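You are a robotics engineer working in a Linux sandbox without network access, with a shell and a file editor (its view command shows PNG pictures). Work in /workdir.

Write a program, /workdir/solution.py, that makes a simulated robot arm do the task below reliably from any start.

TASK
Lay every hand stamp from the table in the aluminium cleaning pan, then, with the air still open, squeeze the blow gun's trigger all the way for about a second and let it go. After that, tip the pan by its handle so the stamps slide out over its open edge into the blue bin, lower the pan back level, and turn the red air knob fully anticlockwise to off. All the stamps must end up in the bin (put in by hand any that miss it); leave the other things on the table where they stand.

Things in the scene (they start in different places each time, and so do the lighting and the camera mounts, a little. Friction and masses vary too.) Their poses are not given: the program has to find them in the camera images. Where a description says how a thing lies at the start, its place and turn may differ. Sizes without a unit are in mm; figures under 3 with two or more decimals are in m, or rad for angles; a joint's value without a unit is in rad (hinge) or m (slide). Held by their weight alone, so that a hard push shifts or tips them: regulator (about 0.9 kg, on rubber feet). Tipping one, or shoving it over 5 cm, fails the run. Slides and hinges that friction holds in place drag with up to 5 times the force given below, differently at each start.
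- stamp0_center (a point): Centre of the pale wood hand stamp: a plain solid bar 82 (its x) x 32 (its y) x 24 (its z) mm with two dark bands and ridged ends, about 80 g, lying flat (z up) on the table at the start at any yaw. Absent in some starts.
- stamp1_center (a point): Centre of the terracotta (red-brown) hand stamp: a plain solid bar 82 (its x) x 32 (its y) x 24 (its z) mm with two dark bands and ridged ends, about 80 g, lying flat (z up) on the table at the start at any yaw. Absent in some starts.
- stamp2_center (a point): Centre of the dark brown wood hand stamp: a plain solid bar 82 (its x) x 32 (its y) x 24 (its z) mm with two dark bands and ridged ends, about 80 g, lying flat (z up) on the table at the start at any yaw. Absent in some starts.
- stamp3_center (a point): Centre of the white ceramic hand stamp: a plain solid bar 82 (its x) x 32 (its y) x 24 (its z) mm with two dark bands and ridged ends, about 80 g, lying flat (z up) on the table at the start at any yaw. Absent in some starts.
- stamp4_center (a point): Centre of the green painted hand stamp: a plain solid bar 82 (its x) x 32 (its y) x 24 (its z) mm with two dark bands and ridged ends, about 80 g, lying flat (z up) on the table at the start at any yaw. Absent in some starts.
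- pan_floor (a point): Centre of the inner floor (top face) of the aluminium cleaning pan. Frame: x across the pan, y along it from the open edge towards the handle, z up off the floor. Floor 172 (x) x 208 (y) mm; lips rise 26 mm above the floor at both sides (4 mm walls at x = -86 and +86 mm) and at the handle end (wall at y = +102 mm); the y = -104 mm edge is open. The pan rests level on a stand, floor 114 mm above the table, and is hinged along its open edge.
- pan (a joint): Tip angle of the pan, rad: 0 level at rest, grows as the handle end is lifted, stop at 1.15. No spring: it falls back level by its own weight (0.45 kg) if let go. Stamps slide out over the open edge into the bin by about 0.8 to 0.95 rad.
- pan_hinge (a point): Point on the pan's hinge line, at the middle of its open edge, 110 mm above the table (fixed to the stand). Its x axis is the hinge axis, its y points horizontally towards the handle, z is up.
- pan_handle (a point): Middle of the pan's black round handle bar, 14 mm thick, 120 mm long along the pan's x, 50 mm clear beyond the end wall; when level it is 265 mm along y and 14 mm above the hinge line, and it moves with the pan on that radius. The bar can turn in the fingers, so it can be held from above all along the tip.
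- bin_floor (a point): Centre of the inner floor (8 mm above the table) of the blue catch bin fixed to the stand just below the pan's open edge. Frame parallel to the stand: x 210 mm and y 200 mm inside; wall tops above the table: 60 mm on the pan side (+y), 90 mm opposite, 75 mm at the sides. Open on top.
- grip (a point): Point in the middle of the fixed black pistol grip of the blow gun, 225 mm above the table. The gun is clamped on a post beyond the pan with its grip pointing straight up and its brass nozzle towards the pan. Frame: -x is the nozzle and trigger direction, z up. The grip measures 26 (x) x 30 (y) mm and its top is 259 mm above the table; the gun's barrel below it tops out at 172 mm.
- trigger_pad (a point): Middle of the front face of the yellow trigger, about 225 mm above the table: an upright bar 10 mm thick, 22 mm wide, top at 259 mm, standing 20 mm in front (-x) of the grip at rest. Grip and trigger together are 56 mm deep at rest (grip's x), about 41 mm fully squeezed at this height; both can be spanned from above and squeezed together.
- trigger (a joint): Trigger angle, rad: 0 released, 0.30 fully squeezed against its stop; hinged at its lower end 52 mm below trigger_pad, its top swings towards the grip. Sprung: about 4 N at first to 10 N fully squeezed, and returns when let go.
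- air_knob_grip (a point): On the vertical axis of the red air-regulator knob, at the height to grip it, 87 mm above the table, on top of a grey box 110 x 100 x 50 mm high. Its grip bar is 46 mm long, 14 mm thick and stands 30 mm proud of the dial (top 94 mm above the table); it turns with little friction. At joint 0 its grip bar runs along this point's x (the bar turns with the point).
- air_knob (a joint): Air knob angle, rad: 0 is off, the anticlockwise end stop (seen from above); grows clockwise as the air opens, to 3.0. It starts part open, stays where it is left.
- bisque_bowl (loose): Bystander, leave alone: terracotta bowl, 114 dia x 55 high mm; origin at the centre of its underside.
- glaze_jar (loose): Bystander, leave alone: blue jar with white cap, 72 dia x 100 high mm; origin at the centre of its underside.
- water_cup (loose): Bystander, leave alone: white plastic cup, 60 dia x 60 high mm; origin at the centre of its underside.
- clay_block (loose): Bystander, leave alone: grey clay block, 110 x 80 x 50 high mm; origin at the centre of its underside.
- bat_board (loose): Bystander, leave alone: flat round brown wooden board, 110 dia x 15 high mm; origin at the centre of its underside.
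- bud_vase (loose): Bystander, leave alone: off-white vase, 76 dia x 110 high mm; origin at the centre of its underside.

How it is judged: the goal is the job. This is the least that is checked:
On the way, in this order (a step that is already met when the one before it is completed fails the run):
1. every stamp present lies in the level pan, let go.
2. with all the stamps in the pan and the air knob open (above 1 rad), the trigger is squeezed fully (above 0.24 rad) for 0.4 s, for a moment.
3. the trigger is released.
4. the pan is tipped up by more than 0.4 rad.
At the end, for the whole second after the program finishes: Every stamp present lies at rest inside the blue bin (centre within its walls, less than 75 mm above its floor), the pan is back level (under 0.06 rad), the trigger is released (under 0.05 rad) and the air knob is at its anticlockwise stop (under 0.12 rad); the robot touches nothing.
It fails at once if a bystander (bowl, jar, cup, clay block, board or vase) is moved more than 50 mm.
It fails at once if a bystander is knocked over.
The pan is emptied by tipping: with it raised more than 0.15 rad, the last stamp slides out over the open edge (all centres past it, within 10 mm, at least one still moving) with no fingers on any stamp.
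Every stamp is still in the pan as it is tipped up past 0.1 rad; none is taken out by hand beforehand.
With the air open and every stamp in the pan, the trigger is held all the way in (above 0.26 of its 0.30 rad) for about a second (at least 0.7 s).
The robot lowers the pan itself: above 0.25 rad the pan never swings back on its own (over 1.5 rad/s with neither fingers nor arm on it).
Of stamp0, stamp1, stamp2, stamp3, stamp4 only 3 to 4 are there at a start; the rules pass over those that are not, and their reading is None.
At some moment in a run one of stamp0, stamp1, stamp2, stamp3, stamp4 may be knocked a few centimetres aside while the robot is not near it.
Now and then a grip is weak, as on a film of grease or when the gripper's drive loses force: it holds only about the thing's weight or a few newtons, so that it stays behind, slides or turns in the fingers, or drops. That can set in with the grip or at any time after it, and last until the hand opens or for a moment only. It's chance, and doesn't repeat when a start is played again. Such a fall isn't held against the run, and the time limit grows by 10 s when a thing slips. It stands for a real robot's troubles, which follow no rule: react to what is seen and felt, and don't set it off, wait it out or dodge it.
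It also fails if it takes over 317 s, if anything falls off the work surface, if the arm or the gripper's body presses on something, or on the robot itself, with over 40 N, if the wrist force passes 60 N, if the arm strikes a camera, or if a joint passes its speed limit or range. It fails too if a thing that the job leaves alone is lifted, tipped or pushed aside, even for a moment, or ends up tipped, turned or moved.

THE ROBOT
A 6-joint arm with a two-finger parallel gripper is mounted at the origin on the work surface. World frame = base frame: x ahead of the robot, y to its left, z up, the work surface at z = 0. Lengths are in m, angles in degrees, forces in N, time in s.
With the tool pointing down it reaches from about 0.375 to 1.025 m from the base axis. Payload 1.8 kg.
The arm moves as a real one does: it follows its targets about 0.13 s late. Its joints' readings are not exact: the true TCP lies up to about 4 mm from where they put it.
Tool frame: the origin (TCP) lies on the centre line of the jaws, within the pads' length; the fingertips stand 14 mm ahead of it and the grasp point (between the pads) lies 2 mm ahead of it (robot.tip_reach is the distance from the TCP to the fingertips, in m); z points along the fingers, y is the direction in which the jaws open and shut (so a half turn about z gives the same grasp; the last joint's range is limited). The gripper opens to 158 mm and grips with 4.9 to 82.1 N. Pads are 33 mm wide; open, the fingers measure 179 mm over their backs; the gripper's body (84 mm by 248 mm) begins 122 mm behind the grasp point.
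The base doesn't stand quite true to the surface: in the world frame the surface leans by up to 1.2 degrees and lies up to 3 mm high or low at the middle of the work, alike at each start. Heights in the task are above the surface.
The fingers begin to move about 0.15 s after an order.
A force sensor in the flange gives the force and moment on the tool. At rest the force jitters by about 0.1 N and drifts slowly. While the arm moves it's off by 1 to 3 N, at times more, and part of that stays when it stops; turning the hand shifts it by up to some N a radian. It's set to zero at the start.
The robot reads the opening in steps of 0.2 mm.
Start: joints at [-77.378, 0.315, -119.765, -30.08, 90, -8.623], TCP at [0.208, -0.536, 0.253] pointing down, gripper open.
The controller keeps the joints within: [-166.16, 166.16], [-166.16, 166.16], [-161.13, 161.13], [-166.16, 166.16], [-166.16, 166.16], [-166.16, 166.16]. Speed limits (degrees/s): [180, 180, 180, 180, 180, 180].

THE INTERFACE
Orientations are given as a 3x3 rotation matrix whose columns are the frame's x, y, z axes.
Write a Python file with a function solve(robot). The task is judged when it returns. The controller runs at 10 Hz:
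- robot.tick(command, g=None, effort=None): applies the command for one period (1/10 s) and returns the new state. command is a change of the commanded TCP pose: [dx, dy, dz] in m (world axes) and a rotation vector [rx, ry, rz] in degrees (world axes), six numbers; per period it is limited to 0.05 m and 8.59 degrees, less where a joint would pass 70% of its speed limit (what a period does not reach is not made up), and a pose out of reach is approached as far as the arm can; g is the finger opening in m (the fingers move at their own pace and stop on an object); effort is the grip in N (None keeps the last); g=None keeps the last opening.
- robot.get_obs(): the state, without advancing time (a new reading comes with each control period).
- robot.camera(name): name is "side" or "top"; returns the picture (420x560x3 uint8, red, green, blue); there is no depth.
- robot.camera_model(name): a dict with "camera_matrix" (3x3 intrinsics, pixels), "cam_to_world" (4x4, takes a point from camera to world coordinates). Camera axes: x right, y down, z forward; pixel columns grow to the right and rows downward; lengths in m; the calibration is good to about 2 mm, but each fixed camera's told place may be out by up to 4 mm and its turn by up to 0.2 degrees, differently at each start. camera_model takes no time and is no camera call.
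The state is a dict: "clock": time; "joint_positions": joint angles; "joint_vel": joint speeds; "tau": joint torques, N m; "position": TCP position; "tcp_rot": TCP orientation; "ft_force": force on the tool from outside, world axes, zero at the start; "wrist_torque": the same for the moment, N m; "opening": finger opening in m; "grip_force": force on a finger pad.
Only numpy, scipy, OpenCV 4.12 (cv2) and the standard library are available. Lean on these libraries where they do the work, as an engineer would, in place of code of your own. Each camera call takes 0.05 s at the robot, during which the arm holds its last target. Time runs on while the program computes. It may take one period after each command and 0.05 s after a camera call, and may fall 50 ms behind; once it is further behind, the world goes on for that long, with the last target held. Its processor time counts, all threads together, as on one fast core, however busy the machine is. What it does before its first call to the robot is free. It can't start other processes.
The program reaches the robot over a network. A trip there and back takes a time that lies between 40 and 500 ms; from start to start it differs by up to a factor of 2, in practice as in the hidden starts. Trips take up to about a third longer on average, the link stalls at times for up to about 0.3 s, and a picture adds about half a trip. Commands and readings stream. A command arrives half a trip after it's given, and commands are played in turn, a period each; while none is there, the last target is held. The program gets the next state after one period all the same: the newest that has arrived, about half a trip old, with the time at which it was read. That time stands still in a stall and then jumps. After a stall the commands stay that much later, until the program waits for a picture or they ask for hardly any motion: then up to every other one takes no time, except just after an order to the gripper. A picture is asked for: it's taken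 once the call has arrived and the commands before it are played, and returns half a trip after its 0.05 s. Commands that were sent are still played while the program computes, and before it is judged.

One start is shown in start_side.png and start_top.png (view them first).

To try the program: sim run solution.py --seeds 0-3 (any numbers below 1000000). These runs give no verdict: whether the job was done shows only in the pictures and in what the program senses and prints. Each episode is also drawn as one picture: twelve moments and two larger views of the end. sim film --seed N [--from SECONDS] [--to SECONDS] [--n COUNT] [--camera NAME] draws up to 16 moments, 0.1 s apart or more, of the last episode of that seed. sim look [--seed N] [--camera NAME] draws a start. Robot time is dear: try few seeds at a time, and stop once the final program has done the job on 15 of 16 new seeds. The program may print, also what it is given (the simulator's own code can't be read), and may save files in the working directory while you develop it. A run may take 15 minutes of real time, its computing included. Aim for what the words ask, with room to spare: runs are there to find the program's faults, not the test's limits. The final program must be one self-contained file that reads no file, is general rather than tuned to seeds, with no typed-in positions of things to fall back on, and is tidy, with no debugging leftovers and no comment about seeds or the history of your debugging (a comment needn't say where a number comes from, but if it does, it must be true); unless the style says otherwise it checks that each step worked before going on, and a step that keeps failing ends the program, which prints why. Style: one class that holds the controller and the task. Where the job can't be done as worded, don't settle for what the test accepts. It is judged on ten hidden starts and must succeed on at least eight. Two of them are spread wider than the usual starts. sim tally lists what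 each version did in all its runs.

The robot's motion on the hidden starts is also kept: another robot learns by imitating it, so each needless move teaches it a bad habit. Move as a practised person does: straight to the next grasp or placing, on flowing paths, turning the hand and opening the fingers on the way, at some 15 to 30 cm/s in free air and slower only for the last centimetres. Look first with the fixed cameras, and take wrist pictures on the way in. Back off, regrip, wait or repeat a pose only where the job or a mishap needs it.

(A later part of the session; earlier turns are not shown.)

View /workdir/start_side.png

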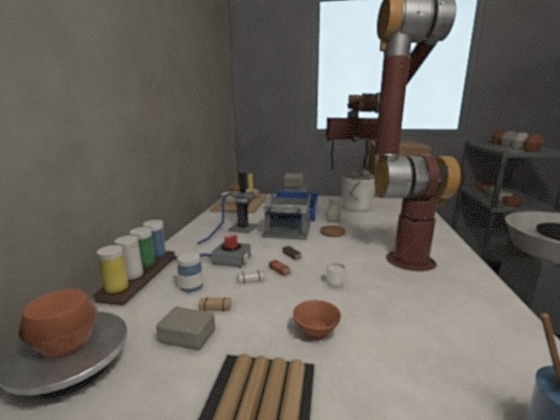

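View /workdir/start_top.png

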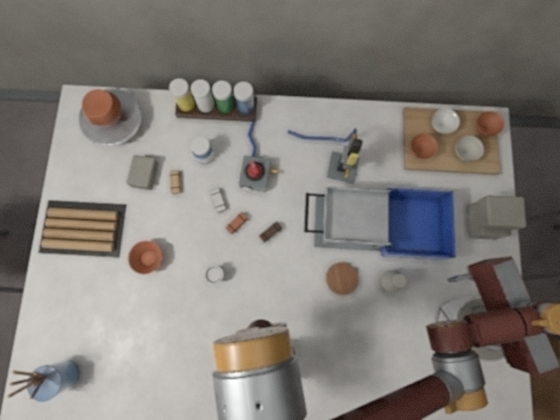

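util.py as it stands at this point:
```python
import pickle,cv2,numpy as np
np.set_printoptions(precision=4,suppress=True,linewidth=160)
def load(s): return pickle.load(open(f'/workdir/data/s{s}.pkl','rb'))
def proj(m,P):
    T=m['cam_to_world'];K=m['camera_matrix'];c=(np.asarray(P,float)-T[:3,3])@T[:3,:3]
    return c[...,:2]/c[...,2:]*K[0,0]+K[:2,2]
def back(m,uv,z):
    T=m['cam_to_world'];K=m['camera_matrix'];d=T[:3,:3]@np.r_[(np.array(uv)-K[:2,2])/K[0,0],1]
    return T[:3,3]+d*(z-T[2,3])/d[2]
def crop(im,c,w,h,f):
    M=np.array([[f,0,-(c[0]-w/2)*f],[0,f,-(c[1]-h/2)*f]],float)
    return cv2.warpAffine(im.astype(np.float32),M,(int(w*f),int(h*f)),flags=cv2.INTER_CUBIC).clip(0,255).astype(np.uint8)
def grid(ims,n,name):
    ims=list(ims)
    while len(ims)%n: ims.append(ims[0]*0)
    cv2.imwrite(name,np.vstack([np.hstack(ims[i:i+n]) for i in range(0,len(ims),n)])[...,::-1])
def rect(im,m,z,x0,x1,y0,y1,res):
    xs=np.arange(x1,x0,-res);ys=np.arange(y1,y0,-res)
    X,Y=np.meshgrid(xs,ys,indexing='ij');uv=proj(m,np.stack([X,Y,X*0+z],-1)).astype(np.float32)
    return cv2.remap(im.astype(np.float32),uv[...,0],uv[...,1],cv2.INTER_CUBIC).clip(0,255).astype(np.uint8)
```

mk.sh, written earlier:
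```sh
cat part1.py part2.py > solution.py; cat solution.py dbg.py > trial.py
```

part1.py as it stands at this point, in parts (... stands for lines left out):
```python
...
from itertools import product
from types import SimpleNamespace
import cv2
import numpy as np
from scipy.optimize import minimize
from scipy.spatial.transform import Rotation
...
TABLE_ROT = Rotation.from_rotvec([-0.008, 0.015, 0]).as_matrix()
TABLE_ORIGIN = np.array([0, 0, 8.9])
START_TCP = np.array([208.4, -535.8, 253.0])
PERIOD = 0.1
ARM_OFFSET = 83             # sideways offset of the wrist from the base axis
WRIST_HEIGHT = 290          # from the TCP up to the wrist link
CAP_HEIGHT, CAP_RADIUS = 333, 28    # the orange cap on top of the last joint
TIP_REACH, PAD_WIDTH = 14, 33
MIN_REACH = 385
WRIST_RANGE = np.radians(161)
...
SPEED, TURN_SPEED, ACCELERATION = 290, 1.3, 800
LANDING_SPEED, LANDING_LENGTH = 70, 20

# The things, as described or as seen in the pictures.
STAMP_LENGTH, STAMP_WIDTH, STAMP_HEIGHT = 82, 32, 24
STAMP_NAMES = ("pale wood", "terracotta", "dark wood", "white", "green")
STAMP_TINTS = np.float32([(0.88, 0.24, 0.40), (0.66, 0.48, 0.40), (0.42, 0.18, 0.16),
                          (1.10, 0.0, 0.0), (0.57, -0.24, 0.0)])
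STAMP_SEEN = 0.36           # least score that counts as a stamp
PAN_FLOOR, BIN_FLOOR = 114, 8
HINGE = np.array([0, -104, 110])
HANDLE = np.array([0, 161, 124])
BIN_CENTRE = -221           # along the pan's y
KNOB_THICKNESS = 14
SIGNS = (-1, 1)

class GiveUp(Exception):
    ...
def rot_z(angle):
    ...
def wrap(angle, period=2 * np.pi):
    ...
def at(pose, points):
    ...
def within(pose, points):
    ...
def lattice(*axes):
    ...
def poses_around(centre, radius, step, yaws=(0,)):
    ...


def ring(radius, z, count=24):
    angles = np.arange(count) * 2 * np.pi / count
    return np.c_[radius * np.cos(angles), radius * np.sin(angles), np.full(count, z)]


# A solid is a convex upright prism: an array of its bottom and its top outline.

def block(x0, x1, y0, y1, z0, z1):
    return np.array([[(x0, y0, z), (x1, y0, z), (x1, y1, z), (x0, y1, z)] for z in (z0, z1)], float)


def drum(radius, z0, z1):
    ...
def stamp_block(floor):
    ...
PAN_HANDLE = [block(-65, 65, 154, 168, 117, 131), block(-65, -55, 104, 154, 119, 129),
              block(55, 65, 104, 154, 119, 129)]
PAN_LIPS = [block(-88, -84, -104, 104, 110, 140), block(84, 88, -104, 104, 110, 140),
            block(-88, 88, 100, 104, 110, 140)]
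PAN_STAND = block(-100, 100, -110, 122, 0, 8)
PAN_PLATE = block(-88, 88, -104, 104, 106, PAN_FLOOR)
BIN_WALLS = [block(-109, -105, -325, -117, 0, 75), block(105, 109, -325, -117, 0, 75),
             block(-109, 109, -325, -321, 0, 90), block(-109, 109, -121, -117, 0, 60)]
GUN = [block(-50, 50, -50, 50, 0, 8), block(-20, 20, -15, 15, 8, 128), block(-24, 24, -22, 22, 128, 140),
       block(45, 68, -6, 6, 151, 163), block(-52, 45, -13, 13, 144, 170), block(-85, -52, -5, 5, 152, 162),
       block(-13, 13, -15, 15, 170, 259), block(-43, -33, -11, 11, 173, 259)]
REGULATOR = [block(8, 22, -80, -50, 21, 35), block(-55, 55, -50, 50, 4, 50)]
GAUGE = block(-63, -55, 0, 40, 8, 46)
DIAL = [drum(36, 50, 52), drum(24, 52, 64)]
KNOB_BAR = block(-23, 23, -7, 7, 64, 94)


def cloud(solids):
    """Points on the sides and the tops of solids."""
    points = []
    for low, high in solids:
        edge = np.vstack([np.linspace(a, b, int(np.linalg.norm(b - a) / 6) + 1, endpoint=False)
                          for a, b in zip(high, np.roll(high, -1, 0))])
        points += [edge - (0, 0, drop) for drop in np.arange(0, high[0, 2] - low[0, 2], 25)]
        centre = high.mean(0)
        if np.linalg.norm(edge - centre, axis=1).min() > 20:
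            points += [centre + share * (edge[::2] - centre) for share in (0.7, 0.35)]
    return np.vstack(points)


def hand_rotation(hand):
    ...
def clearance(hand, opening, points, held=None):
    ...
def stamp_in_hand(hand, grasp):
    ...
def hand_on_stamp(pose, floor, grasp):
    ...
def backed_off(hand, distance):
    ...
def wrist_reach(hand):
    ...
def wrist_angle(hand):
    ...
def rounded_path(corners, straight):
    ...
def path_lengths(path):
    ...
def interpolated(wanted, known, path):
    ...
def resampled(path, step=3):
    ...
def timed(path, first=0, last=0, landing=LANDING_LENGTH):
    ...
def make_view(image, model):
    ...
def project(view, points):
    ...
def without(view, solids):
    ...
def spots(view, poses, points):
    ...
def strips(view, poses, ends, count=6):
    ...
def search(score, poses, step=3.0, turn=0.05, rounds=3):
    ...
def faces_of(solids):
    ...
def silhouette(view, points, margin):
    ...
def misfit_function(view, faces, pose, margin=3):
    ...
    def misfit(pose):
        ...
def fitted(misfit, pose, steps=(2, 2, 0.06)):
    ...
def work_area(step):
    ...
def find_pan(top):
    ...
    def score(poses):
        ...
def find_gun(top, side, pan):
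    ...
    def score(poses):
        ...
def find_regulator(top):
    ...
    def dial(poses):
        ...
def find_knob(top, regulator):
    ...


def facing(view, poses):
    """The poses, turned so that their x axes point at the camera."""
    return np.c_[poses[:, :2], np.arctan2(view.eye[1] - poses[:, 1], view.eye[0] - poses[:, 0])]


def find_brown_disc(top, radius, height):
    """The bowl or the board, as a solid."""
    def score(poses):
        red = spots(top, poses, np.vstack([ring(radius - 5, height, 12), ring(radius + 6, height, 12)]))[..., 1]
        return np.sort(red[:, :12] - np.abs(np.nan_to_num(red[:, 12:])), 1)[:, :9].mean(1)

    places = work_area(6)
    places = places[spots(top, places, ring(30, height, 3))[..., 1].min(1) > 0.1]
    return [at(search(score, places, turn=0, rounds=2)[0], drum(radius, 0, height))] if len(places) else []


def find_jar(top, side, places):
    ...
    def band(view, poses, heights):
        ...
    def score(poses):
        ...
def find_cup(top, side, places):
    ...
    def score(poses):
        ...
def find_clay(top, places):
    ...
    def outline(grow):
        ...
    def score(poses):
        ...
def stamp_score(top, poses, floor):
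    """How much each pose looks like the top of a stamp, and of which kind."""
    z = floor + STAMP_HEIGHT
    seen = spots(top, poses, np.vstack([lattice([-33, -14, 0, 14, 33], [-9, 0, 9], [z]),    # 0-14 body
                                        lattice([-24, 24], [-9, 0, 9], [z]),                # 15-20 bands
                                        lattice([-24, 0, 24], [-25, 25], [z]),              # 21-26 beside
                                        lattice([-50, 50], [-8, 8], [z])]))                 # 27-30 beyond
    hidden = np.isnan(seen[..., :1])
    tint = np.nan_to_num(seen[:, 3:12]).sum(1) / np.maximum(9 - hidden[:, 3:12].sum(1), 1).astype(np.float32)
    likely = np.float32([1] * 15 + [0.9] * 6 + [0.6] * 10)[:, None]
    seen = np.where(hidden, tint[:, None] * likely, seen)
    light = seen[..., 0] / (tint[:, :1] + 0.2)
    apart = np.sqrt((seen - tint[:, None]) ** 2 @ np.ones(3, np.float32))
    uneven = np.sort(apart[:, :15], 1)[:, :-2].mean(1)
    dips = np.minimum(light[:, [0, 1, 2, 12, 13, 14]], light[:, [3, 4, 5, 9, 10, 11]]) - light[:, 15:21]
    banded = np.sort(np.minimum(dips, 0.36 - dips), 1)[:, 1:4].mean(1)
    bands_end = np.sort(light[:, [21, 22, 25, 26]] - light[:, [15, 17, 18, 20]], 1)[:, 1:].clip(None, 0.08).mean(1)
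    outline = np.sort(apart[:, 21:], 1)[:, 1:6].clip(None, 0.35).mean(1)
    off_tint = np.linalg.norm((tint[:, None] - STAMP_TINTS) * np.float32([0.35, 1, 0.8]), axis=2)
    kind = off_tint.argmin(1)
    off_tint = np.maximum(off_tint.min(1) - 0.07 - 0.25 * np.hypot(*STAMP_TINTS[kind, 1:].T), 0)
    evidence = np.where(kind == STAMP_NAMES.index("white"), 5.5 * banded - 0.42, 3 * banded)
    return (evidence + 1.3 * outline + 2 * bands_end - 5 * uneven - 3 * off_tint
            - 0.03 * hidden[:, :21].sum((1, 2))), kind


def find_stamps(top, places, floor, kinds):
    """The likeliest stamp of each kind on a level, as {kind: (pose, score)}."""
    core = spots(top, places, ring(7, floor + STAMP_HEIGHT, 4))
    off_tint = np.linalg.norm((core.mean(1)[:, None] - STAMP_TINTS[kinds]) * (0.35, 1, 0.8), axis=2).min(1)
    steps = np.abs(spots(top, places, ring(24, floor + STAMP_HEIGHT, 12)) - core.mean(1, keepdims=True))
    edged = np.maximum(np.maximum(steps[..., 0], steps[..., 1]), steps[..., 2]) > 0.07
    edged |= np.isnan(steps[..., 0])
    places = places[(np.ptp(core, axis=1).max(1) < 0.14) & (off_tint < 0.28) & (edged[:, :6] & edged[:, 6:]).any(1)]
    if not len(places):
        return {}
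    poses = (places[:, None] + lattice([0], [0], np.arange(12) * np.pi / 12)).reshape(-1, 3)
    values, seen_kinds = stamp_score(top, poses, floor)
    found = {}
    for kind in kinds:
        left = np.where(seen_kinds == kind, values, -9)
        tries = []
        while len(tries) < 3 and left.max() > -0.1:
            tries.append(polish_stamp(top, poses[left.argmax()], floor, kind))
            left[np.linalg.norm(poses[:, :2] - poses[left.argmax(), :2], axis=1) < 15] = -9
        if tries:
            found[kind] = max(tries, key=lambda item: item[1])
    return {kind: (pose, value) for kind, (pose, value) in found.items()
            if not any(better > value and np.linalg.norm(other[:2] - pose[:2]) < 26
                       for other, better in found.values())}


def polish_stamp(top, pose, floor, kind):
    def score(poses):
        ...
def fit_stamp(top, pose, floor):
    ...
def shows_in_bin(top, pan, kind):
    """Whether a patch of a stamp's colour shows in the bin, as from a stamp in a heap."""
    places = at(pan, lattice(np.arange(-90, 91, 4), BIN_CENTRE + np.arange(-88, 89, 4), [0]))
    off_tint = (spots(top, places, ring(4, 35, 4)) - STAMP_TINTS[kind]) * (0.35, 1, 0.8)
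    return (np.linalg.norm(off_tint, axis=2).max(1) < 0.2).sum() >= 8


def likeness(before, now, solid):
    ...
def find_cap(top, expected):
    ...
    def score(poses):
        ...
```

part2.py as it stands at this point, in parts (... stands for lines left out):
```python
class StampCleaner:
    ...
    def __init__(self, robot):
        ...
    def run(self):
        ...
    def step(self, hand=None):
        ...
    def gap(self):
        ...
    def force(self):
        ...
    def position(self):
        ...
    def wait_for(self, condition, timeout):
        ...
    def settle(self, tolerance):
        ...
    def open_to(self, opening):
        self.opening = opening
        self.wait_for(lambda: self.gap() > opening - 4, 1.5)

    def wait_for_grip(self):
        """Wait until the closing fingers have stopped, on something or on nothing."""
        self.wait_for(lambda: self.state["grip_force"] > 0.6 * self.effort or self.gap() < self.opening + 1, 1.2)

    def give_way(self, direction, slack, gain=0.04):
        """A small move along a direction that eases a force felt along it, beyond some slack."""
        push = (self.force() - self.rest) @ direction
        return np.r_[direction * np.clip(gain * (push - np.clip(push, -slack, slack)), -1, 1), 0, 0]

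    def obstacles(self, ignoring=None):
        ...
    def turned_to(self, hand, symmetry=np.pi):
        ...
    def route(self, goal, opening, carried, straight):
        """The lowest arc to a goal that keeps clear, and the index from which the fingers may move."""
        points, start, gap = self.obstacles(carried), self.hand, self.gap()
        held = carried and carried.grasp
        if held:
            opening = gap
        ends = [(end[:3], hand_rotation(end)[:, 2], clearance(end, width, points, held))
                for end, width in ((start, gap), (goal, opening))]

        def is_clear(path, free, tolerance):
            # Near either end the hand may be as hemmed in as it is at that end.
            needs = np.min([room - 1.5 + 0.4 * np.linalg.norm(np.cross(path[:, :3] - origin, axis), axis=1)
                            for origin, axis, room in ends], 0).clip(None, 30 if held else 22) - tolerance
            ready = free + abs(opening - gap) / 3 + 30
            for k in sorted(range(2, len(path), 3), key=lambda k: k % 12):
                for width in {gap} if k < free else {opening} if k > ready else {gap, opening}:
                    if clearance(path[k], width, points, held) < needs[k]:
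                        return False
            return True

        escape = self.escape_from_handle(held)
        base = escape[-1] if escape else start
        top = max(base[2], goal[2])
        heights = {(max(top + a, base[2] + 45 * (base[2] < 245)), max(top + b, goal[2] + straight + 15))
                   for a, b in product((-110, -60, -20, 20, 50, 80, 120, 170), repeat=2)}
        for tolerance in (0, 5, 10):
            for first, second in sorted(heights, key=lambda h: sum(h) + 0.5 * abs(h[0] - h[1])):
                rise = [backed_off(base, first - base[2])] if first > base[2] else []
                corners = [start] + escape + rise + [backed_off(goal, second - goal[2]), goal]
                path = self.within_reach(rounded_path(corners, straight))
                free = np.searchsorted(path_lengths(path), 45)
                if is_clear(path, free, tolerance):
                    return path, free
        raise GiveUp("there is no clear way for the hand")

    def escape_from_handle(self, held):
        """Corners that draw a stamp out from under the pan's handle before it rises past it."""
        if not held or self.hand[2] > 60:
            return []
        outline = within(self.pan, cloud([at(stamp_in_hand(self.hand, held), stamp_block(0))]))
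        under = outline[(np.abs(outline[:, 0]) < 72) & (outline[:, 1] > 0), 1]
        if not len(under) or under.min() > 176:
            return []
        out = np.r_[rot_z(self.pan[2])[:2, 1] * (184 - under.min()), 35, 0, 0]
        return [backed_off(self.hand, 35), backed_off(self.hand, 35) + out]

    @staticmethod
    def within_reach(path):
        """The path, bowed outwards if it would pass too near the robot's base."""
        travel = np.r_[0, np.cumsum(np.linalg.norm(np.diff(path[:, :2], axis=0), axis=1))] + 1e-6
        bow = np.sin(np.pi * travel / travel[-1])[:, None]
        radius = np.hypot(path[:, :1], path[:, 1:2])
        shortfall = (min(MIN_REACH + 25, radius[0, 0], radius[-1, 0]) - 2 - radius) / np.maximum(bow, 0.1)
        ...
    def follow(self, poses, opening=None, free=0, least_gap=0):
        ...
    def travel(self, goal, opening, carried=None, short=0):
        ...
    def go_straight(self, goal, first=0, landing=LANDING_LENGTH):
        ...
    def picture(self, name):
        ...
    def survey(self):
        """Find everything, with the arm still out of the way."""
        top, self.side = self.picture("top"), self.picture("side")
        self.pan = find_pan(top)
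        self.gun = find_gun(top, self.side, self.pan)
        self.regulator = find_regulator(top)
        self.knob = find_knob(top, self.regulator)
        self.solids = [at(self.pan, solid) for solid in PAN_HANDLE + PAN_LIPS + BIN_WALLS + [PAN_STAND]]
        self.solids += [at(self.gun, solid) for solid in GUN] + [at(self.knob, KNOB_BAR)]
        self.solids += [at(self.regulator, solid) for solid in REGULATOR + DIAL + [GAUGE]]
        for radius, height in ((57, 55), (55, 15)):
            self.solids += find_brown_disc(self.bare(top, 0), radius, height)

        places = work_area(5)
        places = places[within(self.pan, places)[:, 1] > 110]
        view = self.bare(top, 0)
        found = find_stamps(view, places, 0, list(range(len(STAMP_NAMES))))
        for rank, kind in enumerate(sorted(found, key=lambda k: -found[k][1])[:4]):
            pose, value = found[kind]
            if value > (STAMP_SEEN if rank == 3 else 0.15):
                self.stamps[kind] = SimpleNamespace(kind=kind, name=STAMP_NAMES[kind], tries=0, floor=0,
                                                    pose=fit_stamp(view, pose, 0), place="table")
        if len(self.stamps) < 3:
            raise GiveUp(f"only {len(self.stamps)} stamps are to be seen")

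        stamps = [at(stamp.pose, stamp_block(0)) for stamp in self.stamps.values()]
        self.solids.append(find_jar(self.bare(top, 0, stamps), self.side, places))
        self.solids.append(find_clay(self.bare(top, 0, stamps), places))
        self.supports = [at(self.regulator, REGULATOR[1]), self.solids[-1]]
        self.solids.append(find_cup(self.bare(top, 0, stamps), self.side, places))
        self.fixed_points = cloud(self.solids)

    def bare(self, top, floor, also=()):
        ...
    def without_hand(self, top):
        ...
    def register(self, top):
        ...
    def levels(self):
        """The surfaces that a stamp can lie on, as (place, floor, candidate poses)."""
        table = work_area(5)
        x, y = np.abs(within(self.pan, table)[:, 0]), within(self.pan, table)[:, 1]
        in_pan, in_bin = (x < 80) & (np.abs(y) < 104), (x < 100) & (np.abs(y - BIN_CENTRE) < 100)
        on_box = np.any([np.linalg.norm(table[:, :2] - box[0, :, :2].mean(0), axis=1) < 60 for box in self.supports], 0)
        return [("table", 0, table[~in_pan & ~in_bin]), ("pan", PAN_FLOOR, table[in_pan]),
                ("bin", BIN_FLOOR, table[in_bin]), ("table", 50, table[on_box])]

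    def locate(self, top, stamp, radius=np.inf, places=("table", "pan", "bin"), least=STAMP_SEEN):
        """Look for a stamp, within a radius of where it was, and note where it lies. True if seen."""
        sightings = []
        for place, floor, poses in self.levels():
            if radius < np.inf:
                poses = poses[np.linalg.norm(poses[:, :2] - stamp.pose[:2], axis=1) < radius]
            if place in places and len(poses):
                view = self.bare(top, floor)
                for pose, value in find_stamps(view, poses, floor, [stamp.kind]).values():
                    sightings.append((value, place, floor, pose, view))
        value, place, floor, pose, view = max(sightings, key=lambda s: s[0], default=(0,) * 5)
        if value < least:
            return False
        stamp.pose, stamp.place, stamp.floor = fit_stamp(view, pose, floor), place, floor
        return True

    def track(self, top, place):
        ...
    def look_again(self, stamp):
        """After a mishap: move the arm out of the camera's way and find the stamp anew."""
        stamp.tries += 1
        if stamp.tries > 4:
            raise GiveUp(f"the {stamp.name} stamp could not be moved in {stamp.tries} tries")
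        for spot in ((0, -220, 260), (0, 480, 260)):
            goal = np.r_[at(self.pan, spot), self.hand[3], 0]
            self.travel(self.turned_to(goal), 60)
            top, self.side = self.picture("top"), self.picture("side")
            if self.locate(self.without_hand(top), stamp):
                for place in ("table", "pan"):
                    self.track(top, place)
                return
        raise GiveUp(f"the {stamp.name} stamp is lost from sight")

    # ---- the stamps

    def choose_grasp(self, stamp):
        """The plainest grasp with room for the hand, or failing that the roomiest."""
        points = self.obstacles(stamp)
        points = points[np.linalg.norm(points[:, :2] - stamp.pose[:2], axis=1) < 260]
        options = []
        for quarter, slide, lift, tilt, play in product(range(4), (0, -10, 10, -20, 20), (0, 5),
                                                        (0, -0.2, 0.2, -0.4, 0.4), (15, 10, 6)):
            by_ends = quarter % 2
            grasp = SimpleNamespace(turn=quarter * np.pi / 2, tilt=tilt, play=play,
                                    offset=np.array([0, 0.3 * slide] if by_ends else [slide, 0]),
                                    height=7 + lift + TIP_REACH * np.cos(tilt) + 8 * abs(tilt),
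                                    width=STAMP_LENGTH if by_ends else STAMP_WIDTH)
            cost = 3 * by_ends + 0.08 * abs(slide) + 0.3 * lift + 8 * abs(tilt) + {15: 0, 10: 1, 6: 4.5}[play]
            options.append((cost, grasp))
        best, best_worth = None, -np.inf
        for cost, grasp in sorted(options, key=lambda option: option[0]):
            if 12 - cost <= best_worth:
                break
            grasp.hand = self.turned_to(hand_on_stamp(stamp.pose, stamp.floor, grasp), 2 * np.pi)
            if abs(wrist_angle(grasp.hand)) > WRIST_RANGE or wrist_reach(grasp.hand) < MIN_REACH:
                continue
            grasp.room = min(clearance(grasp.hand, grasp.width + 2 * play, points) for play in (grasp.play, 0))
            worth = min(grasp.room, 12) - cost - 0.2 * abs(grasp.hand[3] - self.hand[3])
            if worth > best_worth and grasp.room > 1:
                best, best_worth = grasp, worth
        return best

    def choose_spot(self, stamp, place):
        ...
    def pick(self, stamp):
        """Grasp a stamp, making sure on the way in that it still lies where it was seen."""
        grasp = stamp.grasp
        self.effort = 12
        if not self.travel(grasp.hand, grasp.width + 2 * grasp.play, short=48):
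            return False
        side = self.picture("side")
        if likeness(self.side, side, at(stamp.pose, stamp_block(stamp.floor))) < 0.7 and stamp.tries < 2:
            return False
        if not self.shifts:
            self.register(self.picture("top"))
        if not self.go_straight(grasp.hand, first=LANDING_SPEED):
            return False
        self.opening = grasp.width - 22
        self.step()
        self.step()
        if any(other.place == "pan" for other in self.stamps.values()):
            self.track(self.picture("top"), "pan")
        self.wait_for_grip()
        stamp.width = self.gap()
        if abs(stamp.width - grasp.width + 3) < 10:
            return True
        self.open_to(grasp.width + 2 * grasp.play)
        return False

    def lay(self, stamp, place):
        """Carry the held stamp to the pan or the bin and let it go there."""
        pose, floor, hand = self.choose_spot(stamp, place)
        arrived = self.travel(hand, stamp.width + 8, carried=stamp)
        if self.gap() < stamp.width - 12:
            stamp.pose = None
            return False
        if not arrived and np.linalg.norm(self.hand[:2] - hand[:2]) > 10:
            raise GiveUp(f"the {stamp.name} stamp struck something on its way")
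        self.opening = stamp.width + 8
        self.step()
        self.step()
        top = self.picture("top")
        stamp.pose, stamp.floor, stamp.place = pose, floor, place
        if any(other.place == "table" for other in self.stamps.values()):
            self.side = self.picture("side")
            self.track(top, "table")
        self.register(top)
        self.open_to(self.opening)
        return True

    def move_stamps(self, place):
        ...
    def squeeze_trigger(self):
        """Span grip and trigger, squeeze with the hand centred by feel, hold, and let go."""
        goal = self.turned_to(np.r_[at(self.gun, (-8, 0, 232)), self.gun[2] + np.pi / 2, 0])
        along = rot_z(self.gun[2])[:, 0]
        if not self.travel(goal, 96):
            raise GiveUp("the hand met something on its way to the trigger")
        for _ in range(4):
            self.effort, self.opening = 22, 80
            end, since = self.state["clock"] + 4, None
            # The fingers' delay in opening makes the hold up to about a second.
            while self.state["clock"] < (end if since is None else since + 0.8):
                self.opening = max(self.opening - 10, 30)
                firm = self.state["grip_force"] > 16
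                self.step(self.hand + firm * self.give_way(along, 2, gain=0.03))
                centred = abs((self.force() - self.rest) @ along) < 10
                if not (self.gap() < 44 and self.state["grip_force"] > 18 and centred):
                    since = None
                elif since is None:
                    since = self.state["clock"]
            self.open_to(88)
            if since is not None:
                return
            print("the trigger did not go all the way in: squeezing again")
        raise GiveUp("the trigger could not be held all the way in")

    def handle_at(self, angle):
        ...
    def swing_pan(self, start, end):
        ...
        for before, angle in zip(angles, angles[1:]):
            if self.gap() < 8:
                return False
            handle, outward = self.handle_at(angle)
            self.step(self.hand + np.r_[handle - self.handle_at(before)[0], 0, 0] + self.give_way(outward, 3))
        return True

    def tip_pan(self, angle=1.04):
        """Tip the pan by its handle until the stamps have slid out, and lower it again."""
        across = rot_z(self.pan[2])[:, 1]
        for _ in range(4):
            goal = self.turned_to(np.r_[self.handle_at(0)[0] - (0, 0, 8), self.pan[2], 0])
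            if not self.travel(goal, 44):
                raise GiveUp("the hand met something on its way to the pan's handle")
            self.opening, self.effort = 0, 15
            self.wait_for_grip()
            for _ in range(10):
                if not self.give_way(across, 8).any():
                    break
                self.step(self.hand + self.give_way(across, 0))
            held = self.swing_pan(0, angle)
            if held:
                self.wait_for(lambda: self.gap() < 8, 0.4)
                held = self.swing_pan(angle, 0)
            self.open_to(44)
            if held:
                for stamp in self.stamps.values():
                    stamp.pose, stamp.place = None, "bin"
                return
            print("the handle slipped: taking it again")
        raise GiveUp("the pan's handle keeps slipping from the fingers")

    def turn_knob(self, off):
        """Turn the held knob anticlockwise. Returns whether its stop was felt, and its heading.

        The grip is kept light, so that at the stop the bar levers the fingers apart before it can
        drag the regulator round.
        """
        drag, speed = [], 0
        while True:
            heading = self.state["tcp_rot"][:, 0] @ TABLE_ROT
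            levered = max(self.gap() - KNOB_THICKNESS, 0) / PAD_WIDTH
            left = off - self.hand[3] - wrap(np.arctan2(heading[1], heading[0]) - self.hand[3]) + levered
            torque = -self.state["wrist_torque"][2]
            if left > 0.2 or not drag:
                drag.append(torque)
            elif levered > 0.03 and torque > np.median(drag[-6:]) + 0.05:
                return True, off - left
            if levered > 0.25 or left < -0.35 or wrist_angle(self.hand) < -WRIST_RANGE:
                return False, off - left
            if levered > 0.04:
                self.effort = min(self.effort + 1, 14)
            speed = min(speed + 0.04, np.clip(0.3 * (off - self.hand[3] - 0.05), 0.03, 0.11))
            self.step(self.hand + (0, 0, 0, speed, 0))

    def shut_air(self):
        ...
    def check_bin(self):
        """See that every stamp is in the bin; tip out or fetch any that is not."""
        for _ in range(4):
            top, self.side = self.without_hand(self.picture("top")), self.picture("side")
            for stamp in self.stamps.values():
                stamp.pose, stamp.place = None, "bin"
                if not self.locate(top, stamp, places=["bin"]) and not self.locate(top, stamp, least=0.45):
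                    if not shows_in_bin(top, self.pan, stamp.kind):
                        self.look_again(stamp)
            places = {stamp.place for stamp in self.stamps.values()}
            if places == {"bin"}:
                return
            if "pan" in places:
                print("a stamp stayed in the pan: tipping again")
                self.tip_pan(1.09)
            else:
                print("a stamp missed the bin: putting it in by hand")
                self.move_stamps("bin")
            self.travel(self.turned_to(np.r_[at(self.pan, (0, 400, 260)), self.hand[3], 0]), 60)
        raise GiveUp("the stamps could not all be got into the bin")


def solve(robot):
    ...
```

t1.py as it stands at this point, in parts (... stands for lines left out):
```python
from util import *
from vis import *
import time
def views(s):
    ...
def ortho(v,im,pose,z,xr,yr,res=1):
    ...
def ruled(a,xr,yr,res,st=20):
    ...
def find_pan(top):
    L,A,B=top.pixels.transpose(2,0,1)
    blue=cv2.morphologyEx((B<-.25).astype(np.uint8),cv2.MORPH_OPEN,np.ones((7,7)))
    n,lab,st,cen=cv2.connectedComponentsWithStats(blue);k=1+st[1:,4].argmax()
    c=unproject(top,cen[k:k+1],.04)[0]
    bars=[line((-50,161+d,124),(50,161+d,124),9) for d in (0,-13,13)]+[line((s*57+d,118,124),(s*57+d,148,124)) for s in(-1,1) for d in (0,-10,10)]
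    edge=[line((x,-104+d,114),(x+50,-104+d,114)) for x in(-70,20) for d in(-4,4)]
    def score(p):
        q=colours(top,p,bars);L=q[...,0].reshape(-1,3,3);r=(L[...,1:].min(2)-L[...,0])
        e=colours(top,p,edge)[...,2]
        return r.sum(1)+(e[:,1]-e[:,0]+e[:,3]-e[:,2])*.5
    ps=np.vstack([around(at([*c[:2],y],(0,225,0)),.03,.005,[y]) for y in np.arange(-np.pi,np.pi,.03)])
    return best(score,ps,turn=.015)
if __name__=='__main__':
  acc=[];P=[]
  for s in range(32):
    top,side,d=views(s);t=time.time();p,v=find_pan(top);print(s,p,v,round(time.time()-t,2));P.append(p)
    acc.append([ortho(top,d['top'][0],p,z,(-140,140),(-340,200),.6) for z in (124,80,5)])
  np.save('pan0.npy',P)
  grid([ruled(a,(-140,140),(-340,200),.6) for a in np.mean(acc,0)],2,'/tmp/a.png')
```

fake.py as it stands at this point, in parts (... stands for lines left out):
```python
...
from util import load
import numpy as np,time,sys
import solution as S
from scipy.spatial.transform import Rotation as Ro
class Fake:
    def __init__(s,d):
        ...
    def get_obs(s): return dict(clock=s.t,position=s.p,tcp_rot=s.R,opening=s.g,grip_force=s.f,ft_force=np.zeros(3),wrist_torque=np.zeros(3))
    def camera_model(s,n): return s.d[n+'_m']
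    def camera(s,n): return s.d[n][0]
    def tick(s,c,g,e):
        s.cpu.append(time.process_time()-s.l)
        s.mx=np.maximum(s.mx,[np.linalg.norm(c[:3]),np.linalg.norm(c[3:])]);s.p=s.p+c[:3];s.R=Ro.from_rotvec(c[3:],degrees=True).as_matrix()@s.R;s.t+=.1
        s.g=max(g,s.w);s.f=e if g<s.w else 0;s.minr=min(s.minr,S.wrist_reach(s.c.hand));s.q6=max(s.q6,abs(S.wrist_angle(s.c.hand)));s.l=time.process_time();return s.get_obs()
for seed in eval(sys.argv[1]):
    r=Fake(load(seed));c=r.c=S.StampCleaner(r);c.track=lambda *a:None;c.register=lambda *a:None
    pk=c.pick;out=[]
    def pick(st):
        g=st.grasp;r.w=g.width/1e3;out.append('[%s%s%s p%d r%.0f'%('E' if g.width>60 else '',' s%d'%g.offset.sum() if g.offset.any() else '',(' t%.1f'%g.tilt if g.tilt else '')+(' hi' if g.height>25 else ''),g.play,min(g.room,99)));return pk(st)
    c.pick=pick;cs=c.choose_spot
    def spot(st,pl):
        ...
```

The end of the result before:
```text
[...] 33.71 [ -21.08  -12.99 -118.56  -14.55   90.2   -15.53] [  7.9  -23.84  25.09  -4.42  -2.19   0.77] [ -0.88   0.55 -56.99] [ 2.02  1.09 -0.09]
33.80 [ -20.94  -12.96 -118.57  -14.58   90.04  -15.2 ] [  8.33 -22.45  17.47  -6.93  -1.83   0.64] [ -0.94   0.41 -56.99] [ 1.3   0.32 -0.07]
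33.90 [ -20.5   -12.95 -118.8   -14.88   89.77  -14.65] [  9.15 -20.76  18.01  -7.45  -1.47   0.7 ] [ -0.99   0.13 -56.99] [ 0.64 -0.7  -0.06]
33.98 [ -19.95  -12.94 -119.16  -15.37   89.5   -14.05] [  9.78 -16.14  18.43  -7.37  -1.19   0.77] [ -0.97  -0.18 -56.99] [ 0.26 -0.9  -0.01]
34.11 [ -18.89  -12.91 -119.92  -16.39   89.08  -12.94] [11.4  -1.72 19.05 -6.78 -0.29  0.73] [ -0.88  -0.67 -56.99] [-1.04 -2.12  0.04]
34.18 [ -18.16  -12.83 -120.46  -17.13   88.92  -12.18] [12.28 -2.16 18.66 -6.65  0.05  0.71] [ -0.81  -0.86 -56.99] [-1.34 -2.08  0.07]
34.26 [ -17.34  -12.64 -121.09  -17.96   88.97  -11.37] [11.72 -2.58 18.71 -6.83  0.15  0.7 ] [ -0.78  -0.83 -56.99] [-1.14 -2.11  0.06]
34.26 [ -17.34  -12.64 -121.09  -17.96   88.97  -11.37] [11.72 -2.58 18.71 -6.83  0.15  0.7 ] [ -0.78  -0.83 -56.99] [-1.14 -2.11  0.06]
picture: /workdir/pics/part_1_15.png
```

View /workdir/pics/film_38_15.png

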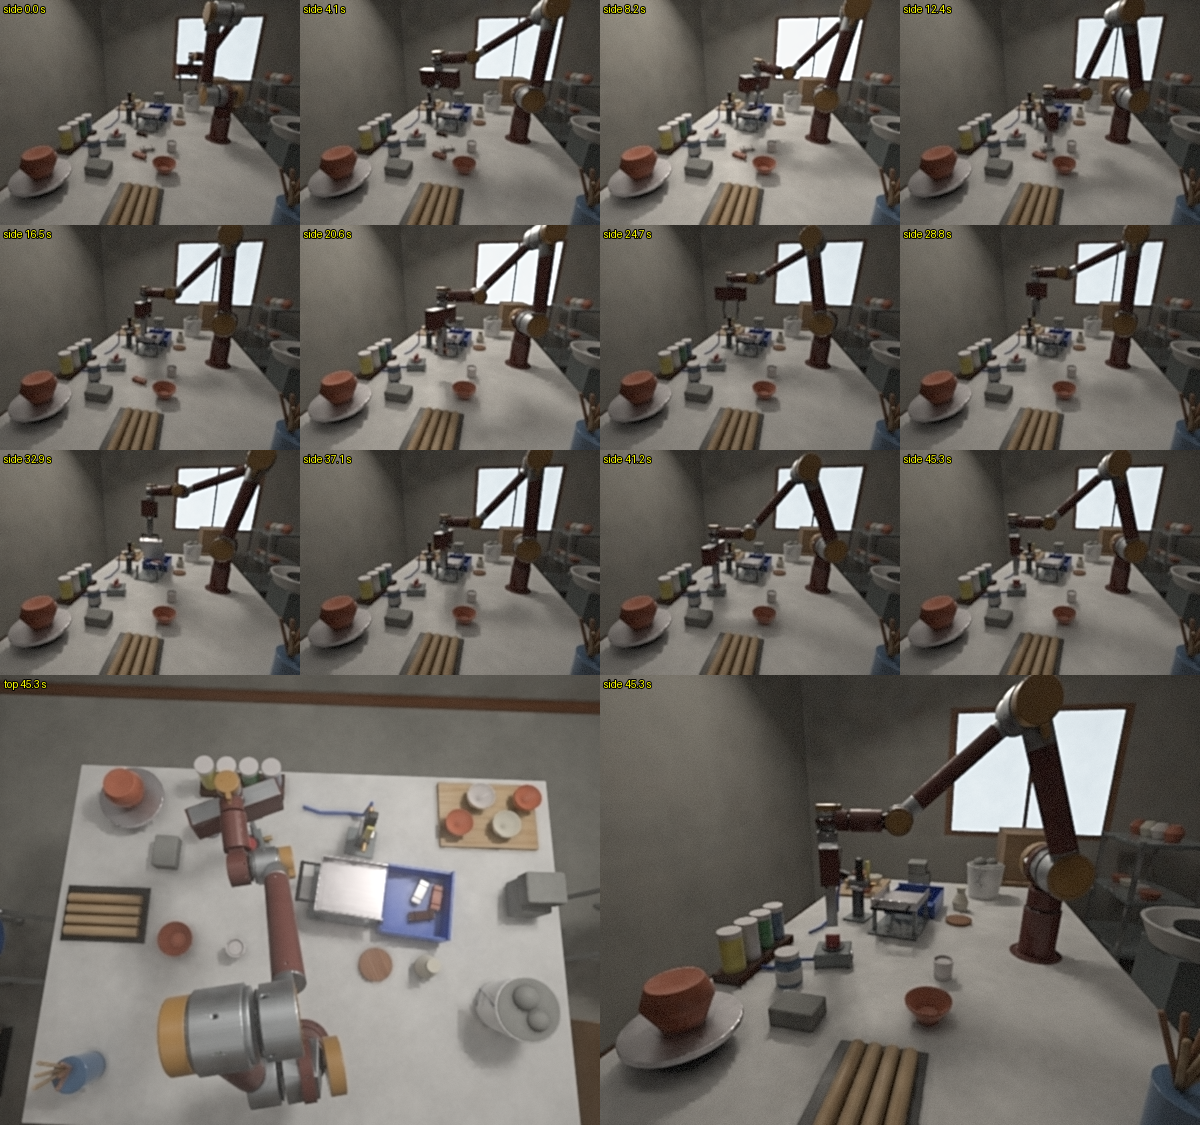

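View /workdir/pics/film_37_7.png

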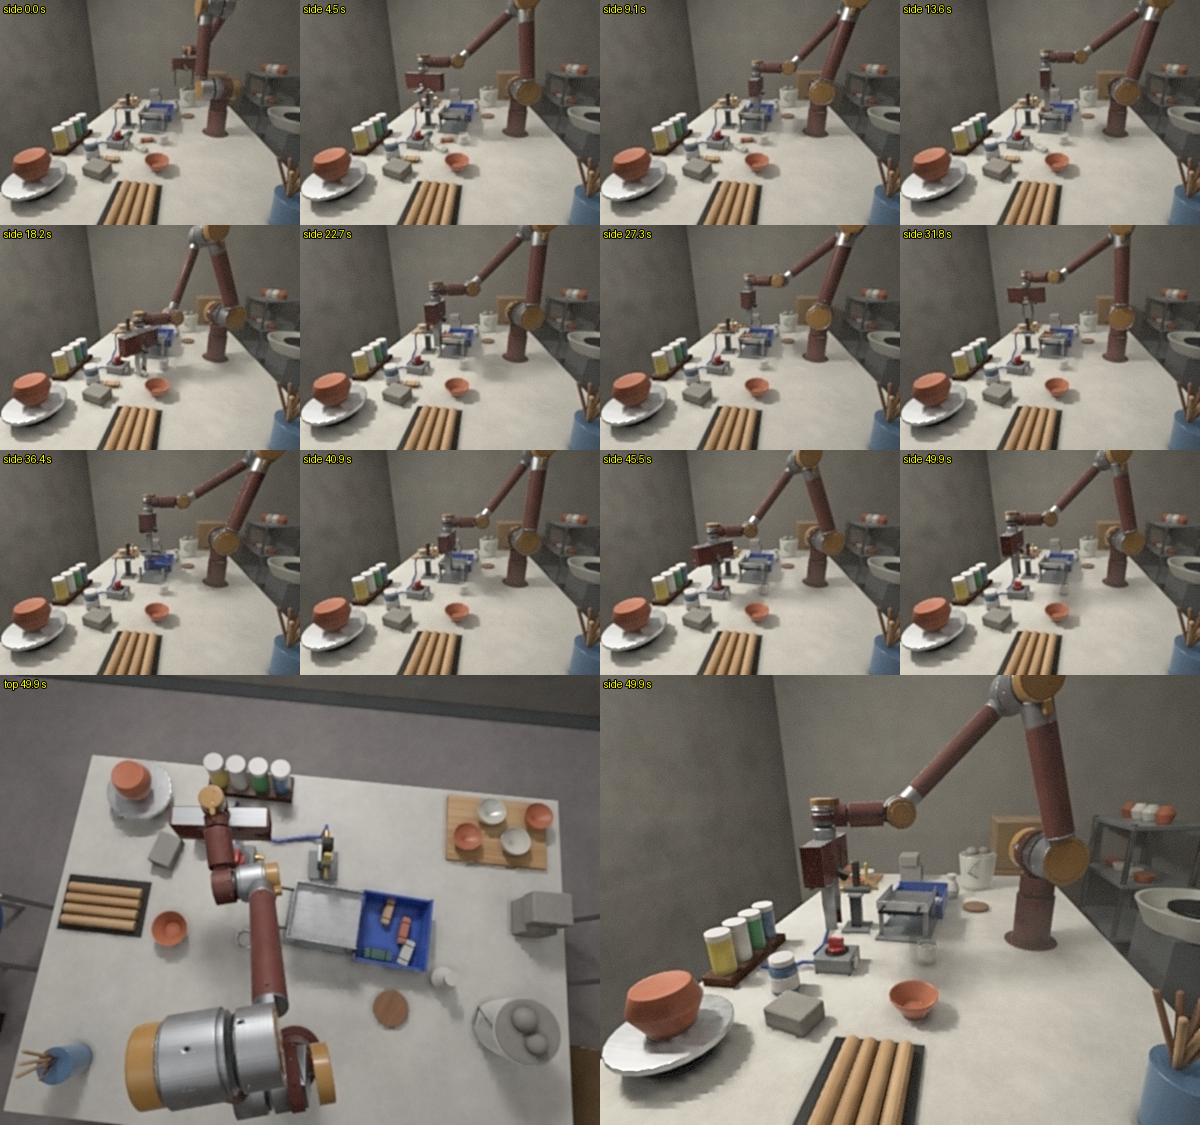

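```bash
cd /workdir; cat > ed.py <<'E'
class Ed:
    def __init__(s,f): s.f=f; s.t=open(f).read()
    def rep(s,a,b):
        assert a in s.t,a
        s.t=s.t.replace(a,b)
    def between(s,a,b,new):
        i=s.t.index(a);j=s.t.index(b,i);s.t=s.t[:i]+new+s.t[j:]
    def save(s): open(s.f,'w').write(s.t)
E
python3 - <<'E'
from ed import Ed
e=Ed('part1.py')
e.rep("# A solid is a convex upright prism: an array of its bottom and its top outline.","# A solid is convex and upright: an array of its bottom and its top outline.")
e.rep("KNOB_BAR = block","BOWL = np.array([ring(32, 0), ring(57, 55)])\nBOARD = drum(55, 0, 15)\nKNOB_BAR = block")
e.between("        edge = np.vstack([np.linspace(a, b","        centre = high.mean(0)",'''        sides = np.linalg.norm(high - np.roll(high, 1, 0), axis=1)
        steps = np.concatenate([k + np.arange(0, 1, 1 / (side // 6 + 1)) for k, side in enumerate(sides)])
        foot, edge = (interpolated(steps, np.arange(len(rim) + 1), np.vstack([rim[-1:], rim])) for rim in (low, high))
        points += [edge + share * (foot - edge) for share in np.arange(0, 1, 25 / (high[0, 2] - low[0, 2]))]
''')
e.rep('''def find_brown_disc(top, radius, height):
    """The bowl or the board, as a solid."""
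''','''def find_brown_disc(top, solid):
    """The bowl or the board: a list of the placed solid, empty if nothing brown is seen."""
    radius, _, height = solid[1, 0]

''')
e.rep("drum(radius, 0, height))] if","solid)] if")
e.rep("[0.9] * 6","[0.85] * 6")
e.rep("- 0.03 * hidden[:, :21].sum((1, 2))), kind","- 0.02 * hidden[:, :21].sum((1, 2))), kind")
e.between("    core = spots(top, places, ring(7","    if not len(places):\n        return {}",'''    core = spots(top, places, ring(7, floor + STAMP_HEIGHT, 4))
    low, high = np.fmin.reduce(core, 1), np.fmax.reduce(core, 1)
    tint = (low + high)[:, None] / 2
    off_tint = np.linalg.norm((tint - STAMP_TINTS[kinds]) * TINT_WEIGHTS, axis=2).min(1)
    edged = ~(np.abs(spots(top, places, ring(24, floor + STAMP_HEIGHT, 12)) - tint) < 0.07).all(2)
    places = places[((high - low).max(1) < 0.14) & (off_tint < 0.28) & (edged[:, :6] & edged[:, 6:]).any(1)]
''')
e.rep("np.float32([0.35, 1, 0.8]), axis=2)","TINT_WEIGHTS, axis=2)")
e.rep("* (0.35, 1, 0.8)","* TINT_WEIGHTS")
e.rep("STAMP_SEEN =","TINT_WEIGHTS = np.float32([0.35, 1, 0.8])\nSTAMP_SEEN =")
e.save()
e=Ed('part2.py')
e.rep("""        for radius, height in ((57, 55), (55, 15)):
            self.solids += find_brown_disc(self.bare(top, 0), radius, height)""","""        for solid in (BOWL, BOARD):
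            self.solids += find_brown_disc(self.bare(top, 0), solid)""")
e.between("    def escape_from_handle","    @staticmethod",'''    def slide_out(self, points, gap, held):
        """The shortest slide, if one is needed, that frees a held stamp from under an overhang."""
        if not held or clearance(self.hand, gap, points, held) > 4:
            return []
        low = points[points[:, 2] < self.hand[2] + 12]

        def room_to_slide(hand):
            return min(clearance(hand, gap, points), clearance(hand, gap, low, held), 4)

        least, slides = room_to_slide(self.hand) - 1, np.c_[ring(1, 0, 16), np.zeros((16, 2))]
        for distance in range(10, 90, 10):
            slides = [s for s in slides if room_to_slide(self.hand + distance * s) >= least]
            ends = [self.hand + distance * s + (0, 0, 4, 0, 0) for s in slides]
            rooms = [clearance(end, gap, points, held) for end in ends]
            if max(rooms, default=0) > 10:
                return [ends[np.argmax(rooms)]]
        return []

''')
e.between("        ends = [(end[:3]","        def is_clear",'''        slide = self.slide_out(points, gap, held)
        base = slide[0] if slide else start
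        ends = [(end[:3], hand_rotation(end)[:, 2], clearance(end, width, points, held))
                for end, width in ((base, gap), (goal, opening))]

''')
e.rep("""            for k in sorted(range(2, len(path), 3), key=lambda k: k % 12):""","""            first = 2 + (np.argmax(path[:, 2] > base[2] + 8) if slide else 0)
            for k in sorted(range(first, len(path), 3), key=lambda k: k % 12):""")
e.rep("""        escape = self.escape_from_handle(held)
        base = escape[-1] if escape else start
""","")
e.rep("[start] + escape + rise","[start] + slide + rise")
e.rep("np.array([0, 0.3 * slide] if","np.array([0, 0.6 * slide] if")
e.rep("pose=fit_stamp(view, pose, 0), place=\"table\")","pose=fit_stamp(view, pose, 0), place=\"table\", side=side)")
e.rep("top, self.side = self.picture(\"top\"), self.picture(\"side\")\n        self.pan","top, side = self.picture(\"top\"), self.picture(\"side\")\n        self.pan")
e.rep("top, self.side, self.pan","top, side, self.pan");e.rep("stamps), self.side, places","stamps), side, places")
e.between("    def track","    # ---- the stamps",'''    def track(self, top, place, side=None):
        """Bring the stamps in a place up to date. One that is hidden is taken to have stayed.

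        The side picture is kept with each stamp seen, to compare with when the hand gets to it.
        """
        top = self.without_hand(top)
        for stamp in self.stamps.values():
            if stamp.place == place and stamp.pose is not None:
                pose, value = polish_stamp(self.bare(top, stamp.floor), stamp.pose, stamp.floor, stamp.kind)
                stayed = value > STAMP_SEEN and np.linalg.norm(pose[:2] - stamp.pose[:2]) < 6
                if (stayed or self.locate(top, stamp, radius=100, least=STAMP_GLIMPSED)) and side:
                    stamp.side = side

    def look_again(self, stamp):
        """After a mishap: move the arm out of the camera's way and find the stamp anew."""
        stamp.tries += 1
        if stamp.tries > 4:
            raise GiveUp(f"the {stamp.name} stamp could not be moved in {stamp.tries} tries")
        for spot in ((0, -220, 260), (0, 480, 260)):
            self.travel(self.turned_to(np.r_[at(self.pan, spot), self.hand[3], 0]), 60)
            top, stamp.side = self.picture("top"), self.picture("side")
            view = self.without_hand(top)
            if self.locate(view, stamp) or self.locate(view, stamp, radius=150, least=STAMP_GLIMPSED):
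                for place in ("table", "pan"):
                    self.track(top, place, stamp.side)
                return
        raise GiveUp(f"the {stamp.name} stamp is lost from sight")

''')
e.rep("""            if radius < np.inf:
                poses = poses[np.linalg.norm(poses[:, :2] - stamp.pose[:2], axis=1) < radius]
""","""            poses = poses[np.linalg.norm(poses[:, :2] - stamp.last, axis=1) < radius]
""")
e.rep("place, floor\n        return True","place, floor\n        stamp.last = pose[:2]\n        return True")
e.rep("tries=0, floor=0,","tries=0, floor=0, last=pose[:2],")
e.rep("""            stamp.pose = None
            return False""","""            stamp.pose, stamp.last = None, self.position()[:2]
            return False""")
e.rep("stamp.pose, stamp.floor, stamp.place = pose, floor, place","stamp.pose, stamp.last, stamp.floor, stamp.place = pose, pose[:2], floor, place")
e.rep("likeness(self.side,","likeness(stamp.side,")
e.rep("""            self.side = self.picture("side")
            self.track(top, "table")""","""            self.track(top, "table", self.picture("side"))""")
e.rep("""top, self.side = self.without_hand(self.picture("top")), self.picture("side")""","""top, side = self.without_hand(self.picture("top")), self.picture("side")""")
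e.rep("""stamp.pose, stamp.place = None, "bin"
                if not""","""stamp.pose, stamp.place, stamp.side = None, "bin", side
                if not""")
e.rep("angle=1.04","angle=1.07");e.rep("tip_pan(1.09)","tip_pan(1.11)")
e.rep("self.give_way(along, 2, gain=0.03)","self.give_way(along, 2)");e.rep("slack, gain=0.04)","slack)");e.rep("np.clip(gain * (push","np.clip(0.045 * (push")
e.rep("np.clip(0.3 * (off - self.hand[3] - 0.05), 0.03, 0.11)","np.clip(0.3 * (off - self.hand[3]), 0.035, 0.11)")
e.save()
e=Ed('part1.py');e.rep("STAMP_SEEN = 0.36            # least score that counts as a stamp","STAMP_SEEN = 0.36           # least score that counts as a stamp\nSTAMP_GLIMPSED = 0.24       # the same close to where one is known to be");e.save()
E
sh mk.sh; cat > t10.py <<'E'
import pickle,numpy as np,solution as S,cv2,sys
from util import grid,crop
from types import SimpleNamespace
def replay(name):
    log,pics,d=pickle.load(open(f'logs/l_{name}.pkl','rb'))
    class R:
        k=0
        def get_obs(s): return pics[0][2]
        def camera_model(s,n): return d['models'][n]
        def camera(s,n): s.k+=1;return pics[s.k-1][1]
    c=S.StampCleaner(R());c.survey();return c,log,pics,d
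if __name__=='__main__':
    c,log,pics,d=replay(1643682);st=c.stamps[0]
    for k in (-8,-4):
        top=S.make_view(pics[k][1],d['models']['top']);v=c.bare(top,0)
        pl=S.work_area(5);pl=pl[np.hypot(*(pl[:,:2]-st.last).T)<100]
        print(S.find_stamps(v,pl,0,[0]),c.locate(top,st,100,least=.24),st.pose,c.solids[-5][0].mean(0),c.choose_grasp(st))
    a=cv2.resize(pics[k][1],None,fx=8,fy=8,interpolation=cv2.INTER_CUBIC)
    for x in c.solids+[S.at(st.pose,S.stamp_block(0))]: cv2.polylines(a,[((S.project(top,x[1])+.5)*8).astype(np.int32)],True,(0,255,0))
    grid([a[1750:2300,900:1500]],1,'/tmp/a.png')
E
python3 t10.py
cat > knock.py <<'E'
# simulated knocks: is there a grasp and a way out?
exec(open('fake.py').read().split('for seed in')[0])
rng=np.random.default_rng(0);n=bad=sl=0
for seed in range(32):
    r=Fake(load(seed));c=r.c=S.StampCleaner(r);c.survey();allst=dict(c.stamps)
    for k,st in allst.items():
      p0=st.pose.copy()
      for rep in range(3):
        c.stamps={k:st};a=rng.uniform(0,6.28);D=rng.uniform(25,55);low=c.fixed_points[c.fixed_points[:,2]<32];st.pose=p0.copy()
        for dd in np.arange(0,D,2):
            p=p0+[dd*np.cos(a),dd*np.sin(a),0];w=np.abs(S.within(p,low))
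            if ((w[:,0]<42)&(w[:,1]<17)).any():break
            st.pose=p
        c.hand=np.r_[S.at(c.pan,(0,0,136)),c.pan[2],0];c.opening=40;r.g=.04;c.state=r.get_obs();n+=1
        g=st.grasp=c.choose_grasp(st)
        try:
            if g is None: raise S.GiveUp('no grasp')
            c.route(g.hand,g.width+2*g.play,None,48);c.hand=g.hand;st.width=g.width;r.g=g.width/1e3;c.state=r.get_obs()
            x=c.slide_out(c.obstacles(st),g.width,g);sl+=len(x);cl=S.clearance(g.hand,g.width,c.obstacles(st),g)
            if cl<0 and not x: print(seed,'no slide',cl)
            c.route(c.choose_spot(st,'pan')[2],g.width+8,st,25)
            if g.room<4: print(seed,'tight %.1f'%g.room)
        except S.GiveUp as e:
            bad+=1;j=np.argmin([np.linalg.norm(x[1].mean(0)[:2]-st.pose[:2]) for x in c.solids]);print(seed,st.name,e,S.within(c.pan,st.pose).round(),round(S.wrap(st.pose[2]-c.pan[2],np.pi),1),'near',j,'r%.0f'%np.hypot(*st.pose[:2]))
print(n,bad,sl)
E
OPENBLAS_NUM_THREADS=1 python3 knock.py
```

View /tmp/a.png

```text
{0: (array([305.8   , 423.32  ,   2.2634]), np.float64(0.724963846206665))} True [309.4956 426.1635   2.3131] [358.2 458.2   0. ] namespace(turn=4.71238898038469, tilt=-0.4, play=15, offset=array([ 0., 12.]), height=np.float64(23.09485391604039), width=82, hand=array([300.6524, 418.052 ,  23.0949,   0.7423,  -0.4   ]), room=np.float64(13.471157079185854))
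{0: (array([305.48  , 423.16  ,   2.2698]), np.float64(0.7218965315818786))} True [309.5062 426.1839   2.3185] [358.2 458.2   0. ] namespace(turn=4.71238898038469, tilt=-0.4, play=15, offset=array([ 0., 12.]), height=np.float64(23.09485391604039), width=82, hand=array([300.7073, 418.0243,  23.0949,   0.7477,  -0.4   ]), room=np.float64(13.27152344636922))
5 no slide -14.561948717281766
5 no slide -14.561948717281766
5 no slide -14.561948717281766
7 pale wood no grasp [158. 476.] 0.1 near 27 r736
13 white there is no clear way for the hand [ 61. 162.] 0.7 near 2 r556
18 white no grasp [112. 227.] 0.2 near 20 r621
19 no slide -6.963259673261788
19 pale wood there is no clear way for the hand [122. 251.] 0.7 near 20 r588
25 tight 3.3
29 dark wood no grasp [ 97. 278.] -1.4 near 24 r605
29 dark wood no grasp [ 97. 278.] -1.4 near 24 r605
29 dark wood no grasp [ 97. 278.] -1.4 near 24 r605
336 7 48
Traceback (most recent call last):
  File "<stdin>", line 120, in <module>
  File "/workdir/ed.py", line 4, in rep
    assert a in s.t,a
           ^^^^^^^^
AssertionError: STAMP_SEEN = 0.36            # least score that counts as a stamp
```

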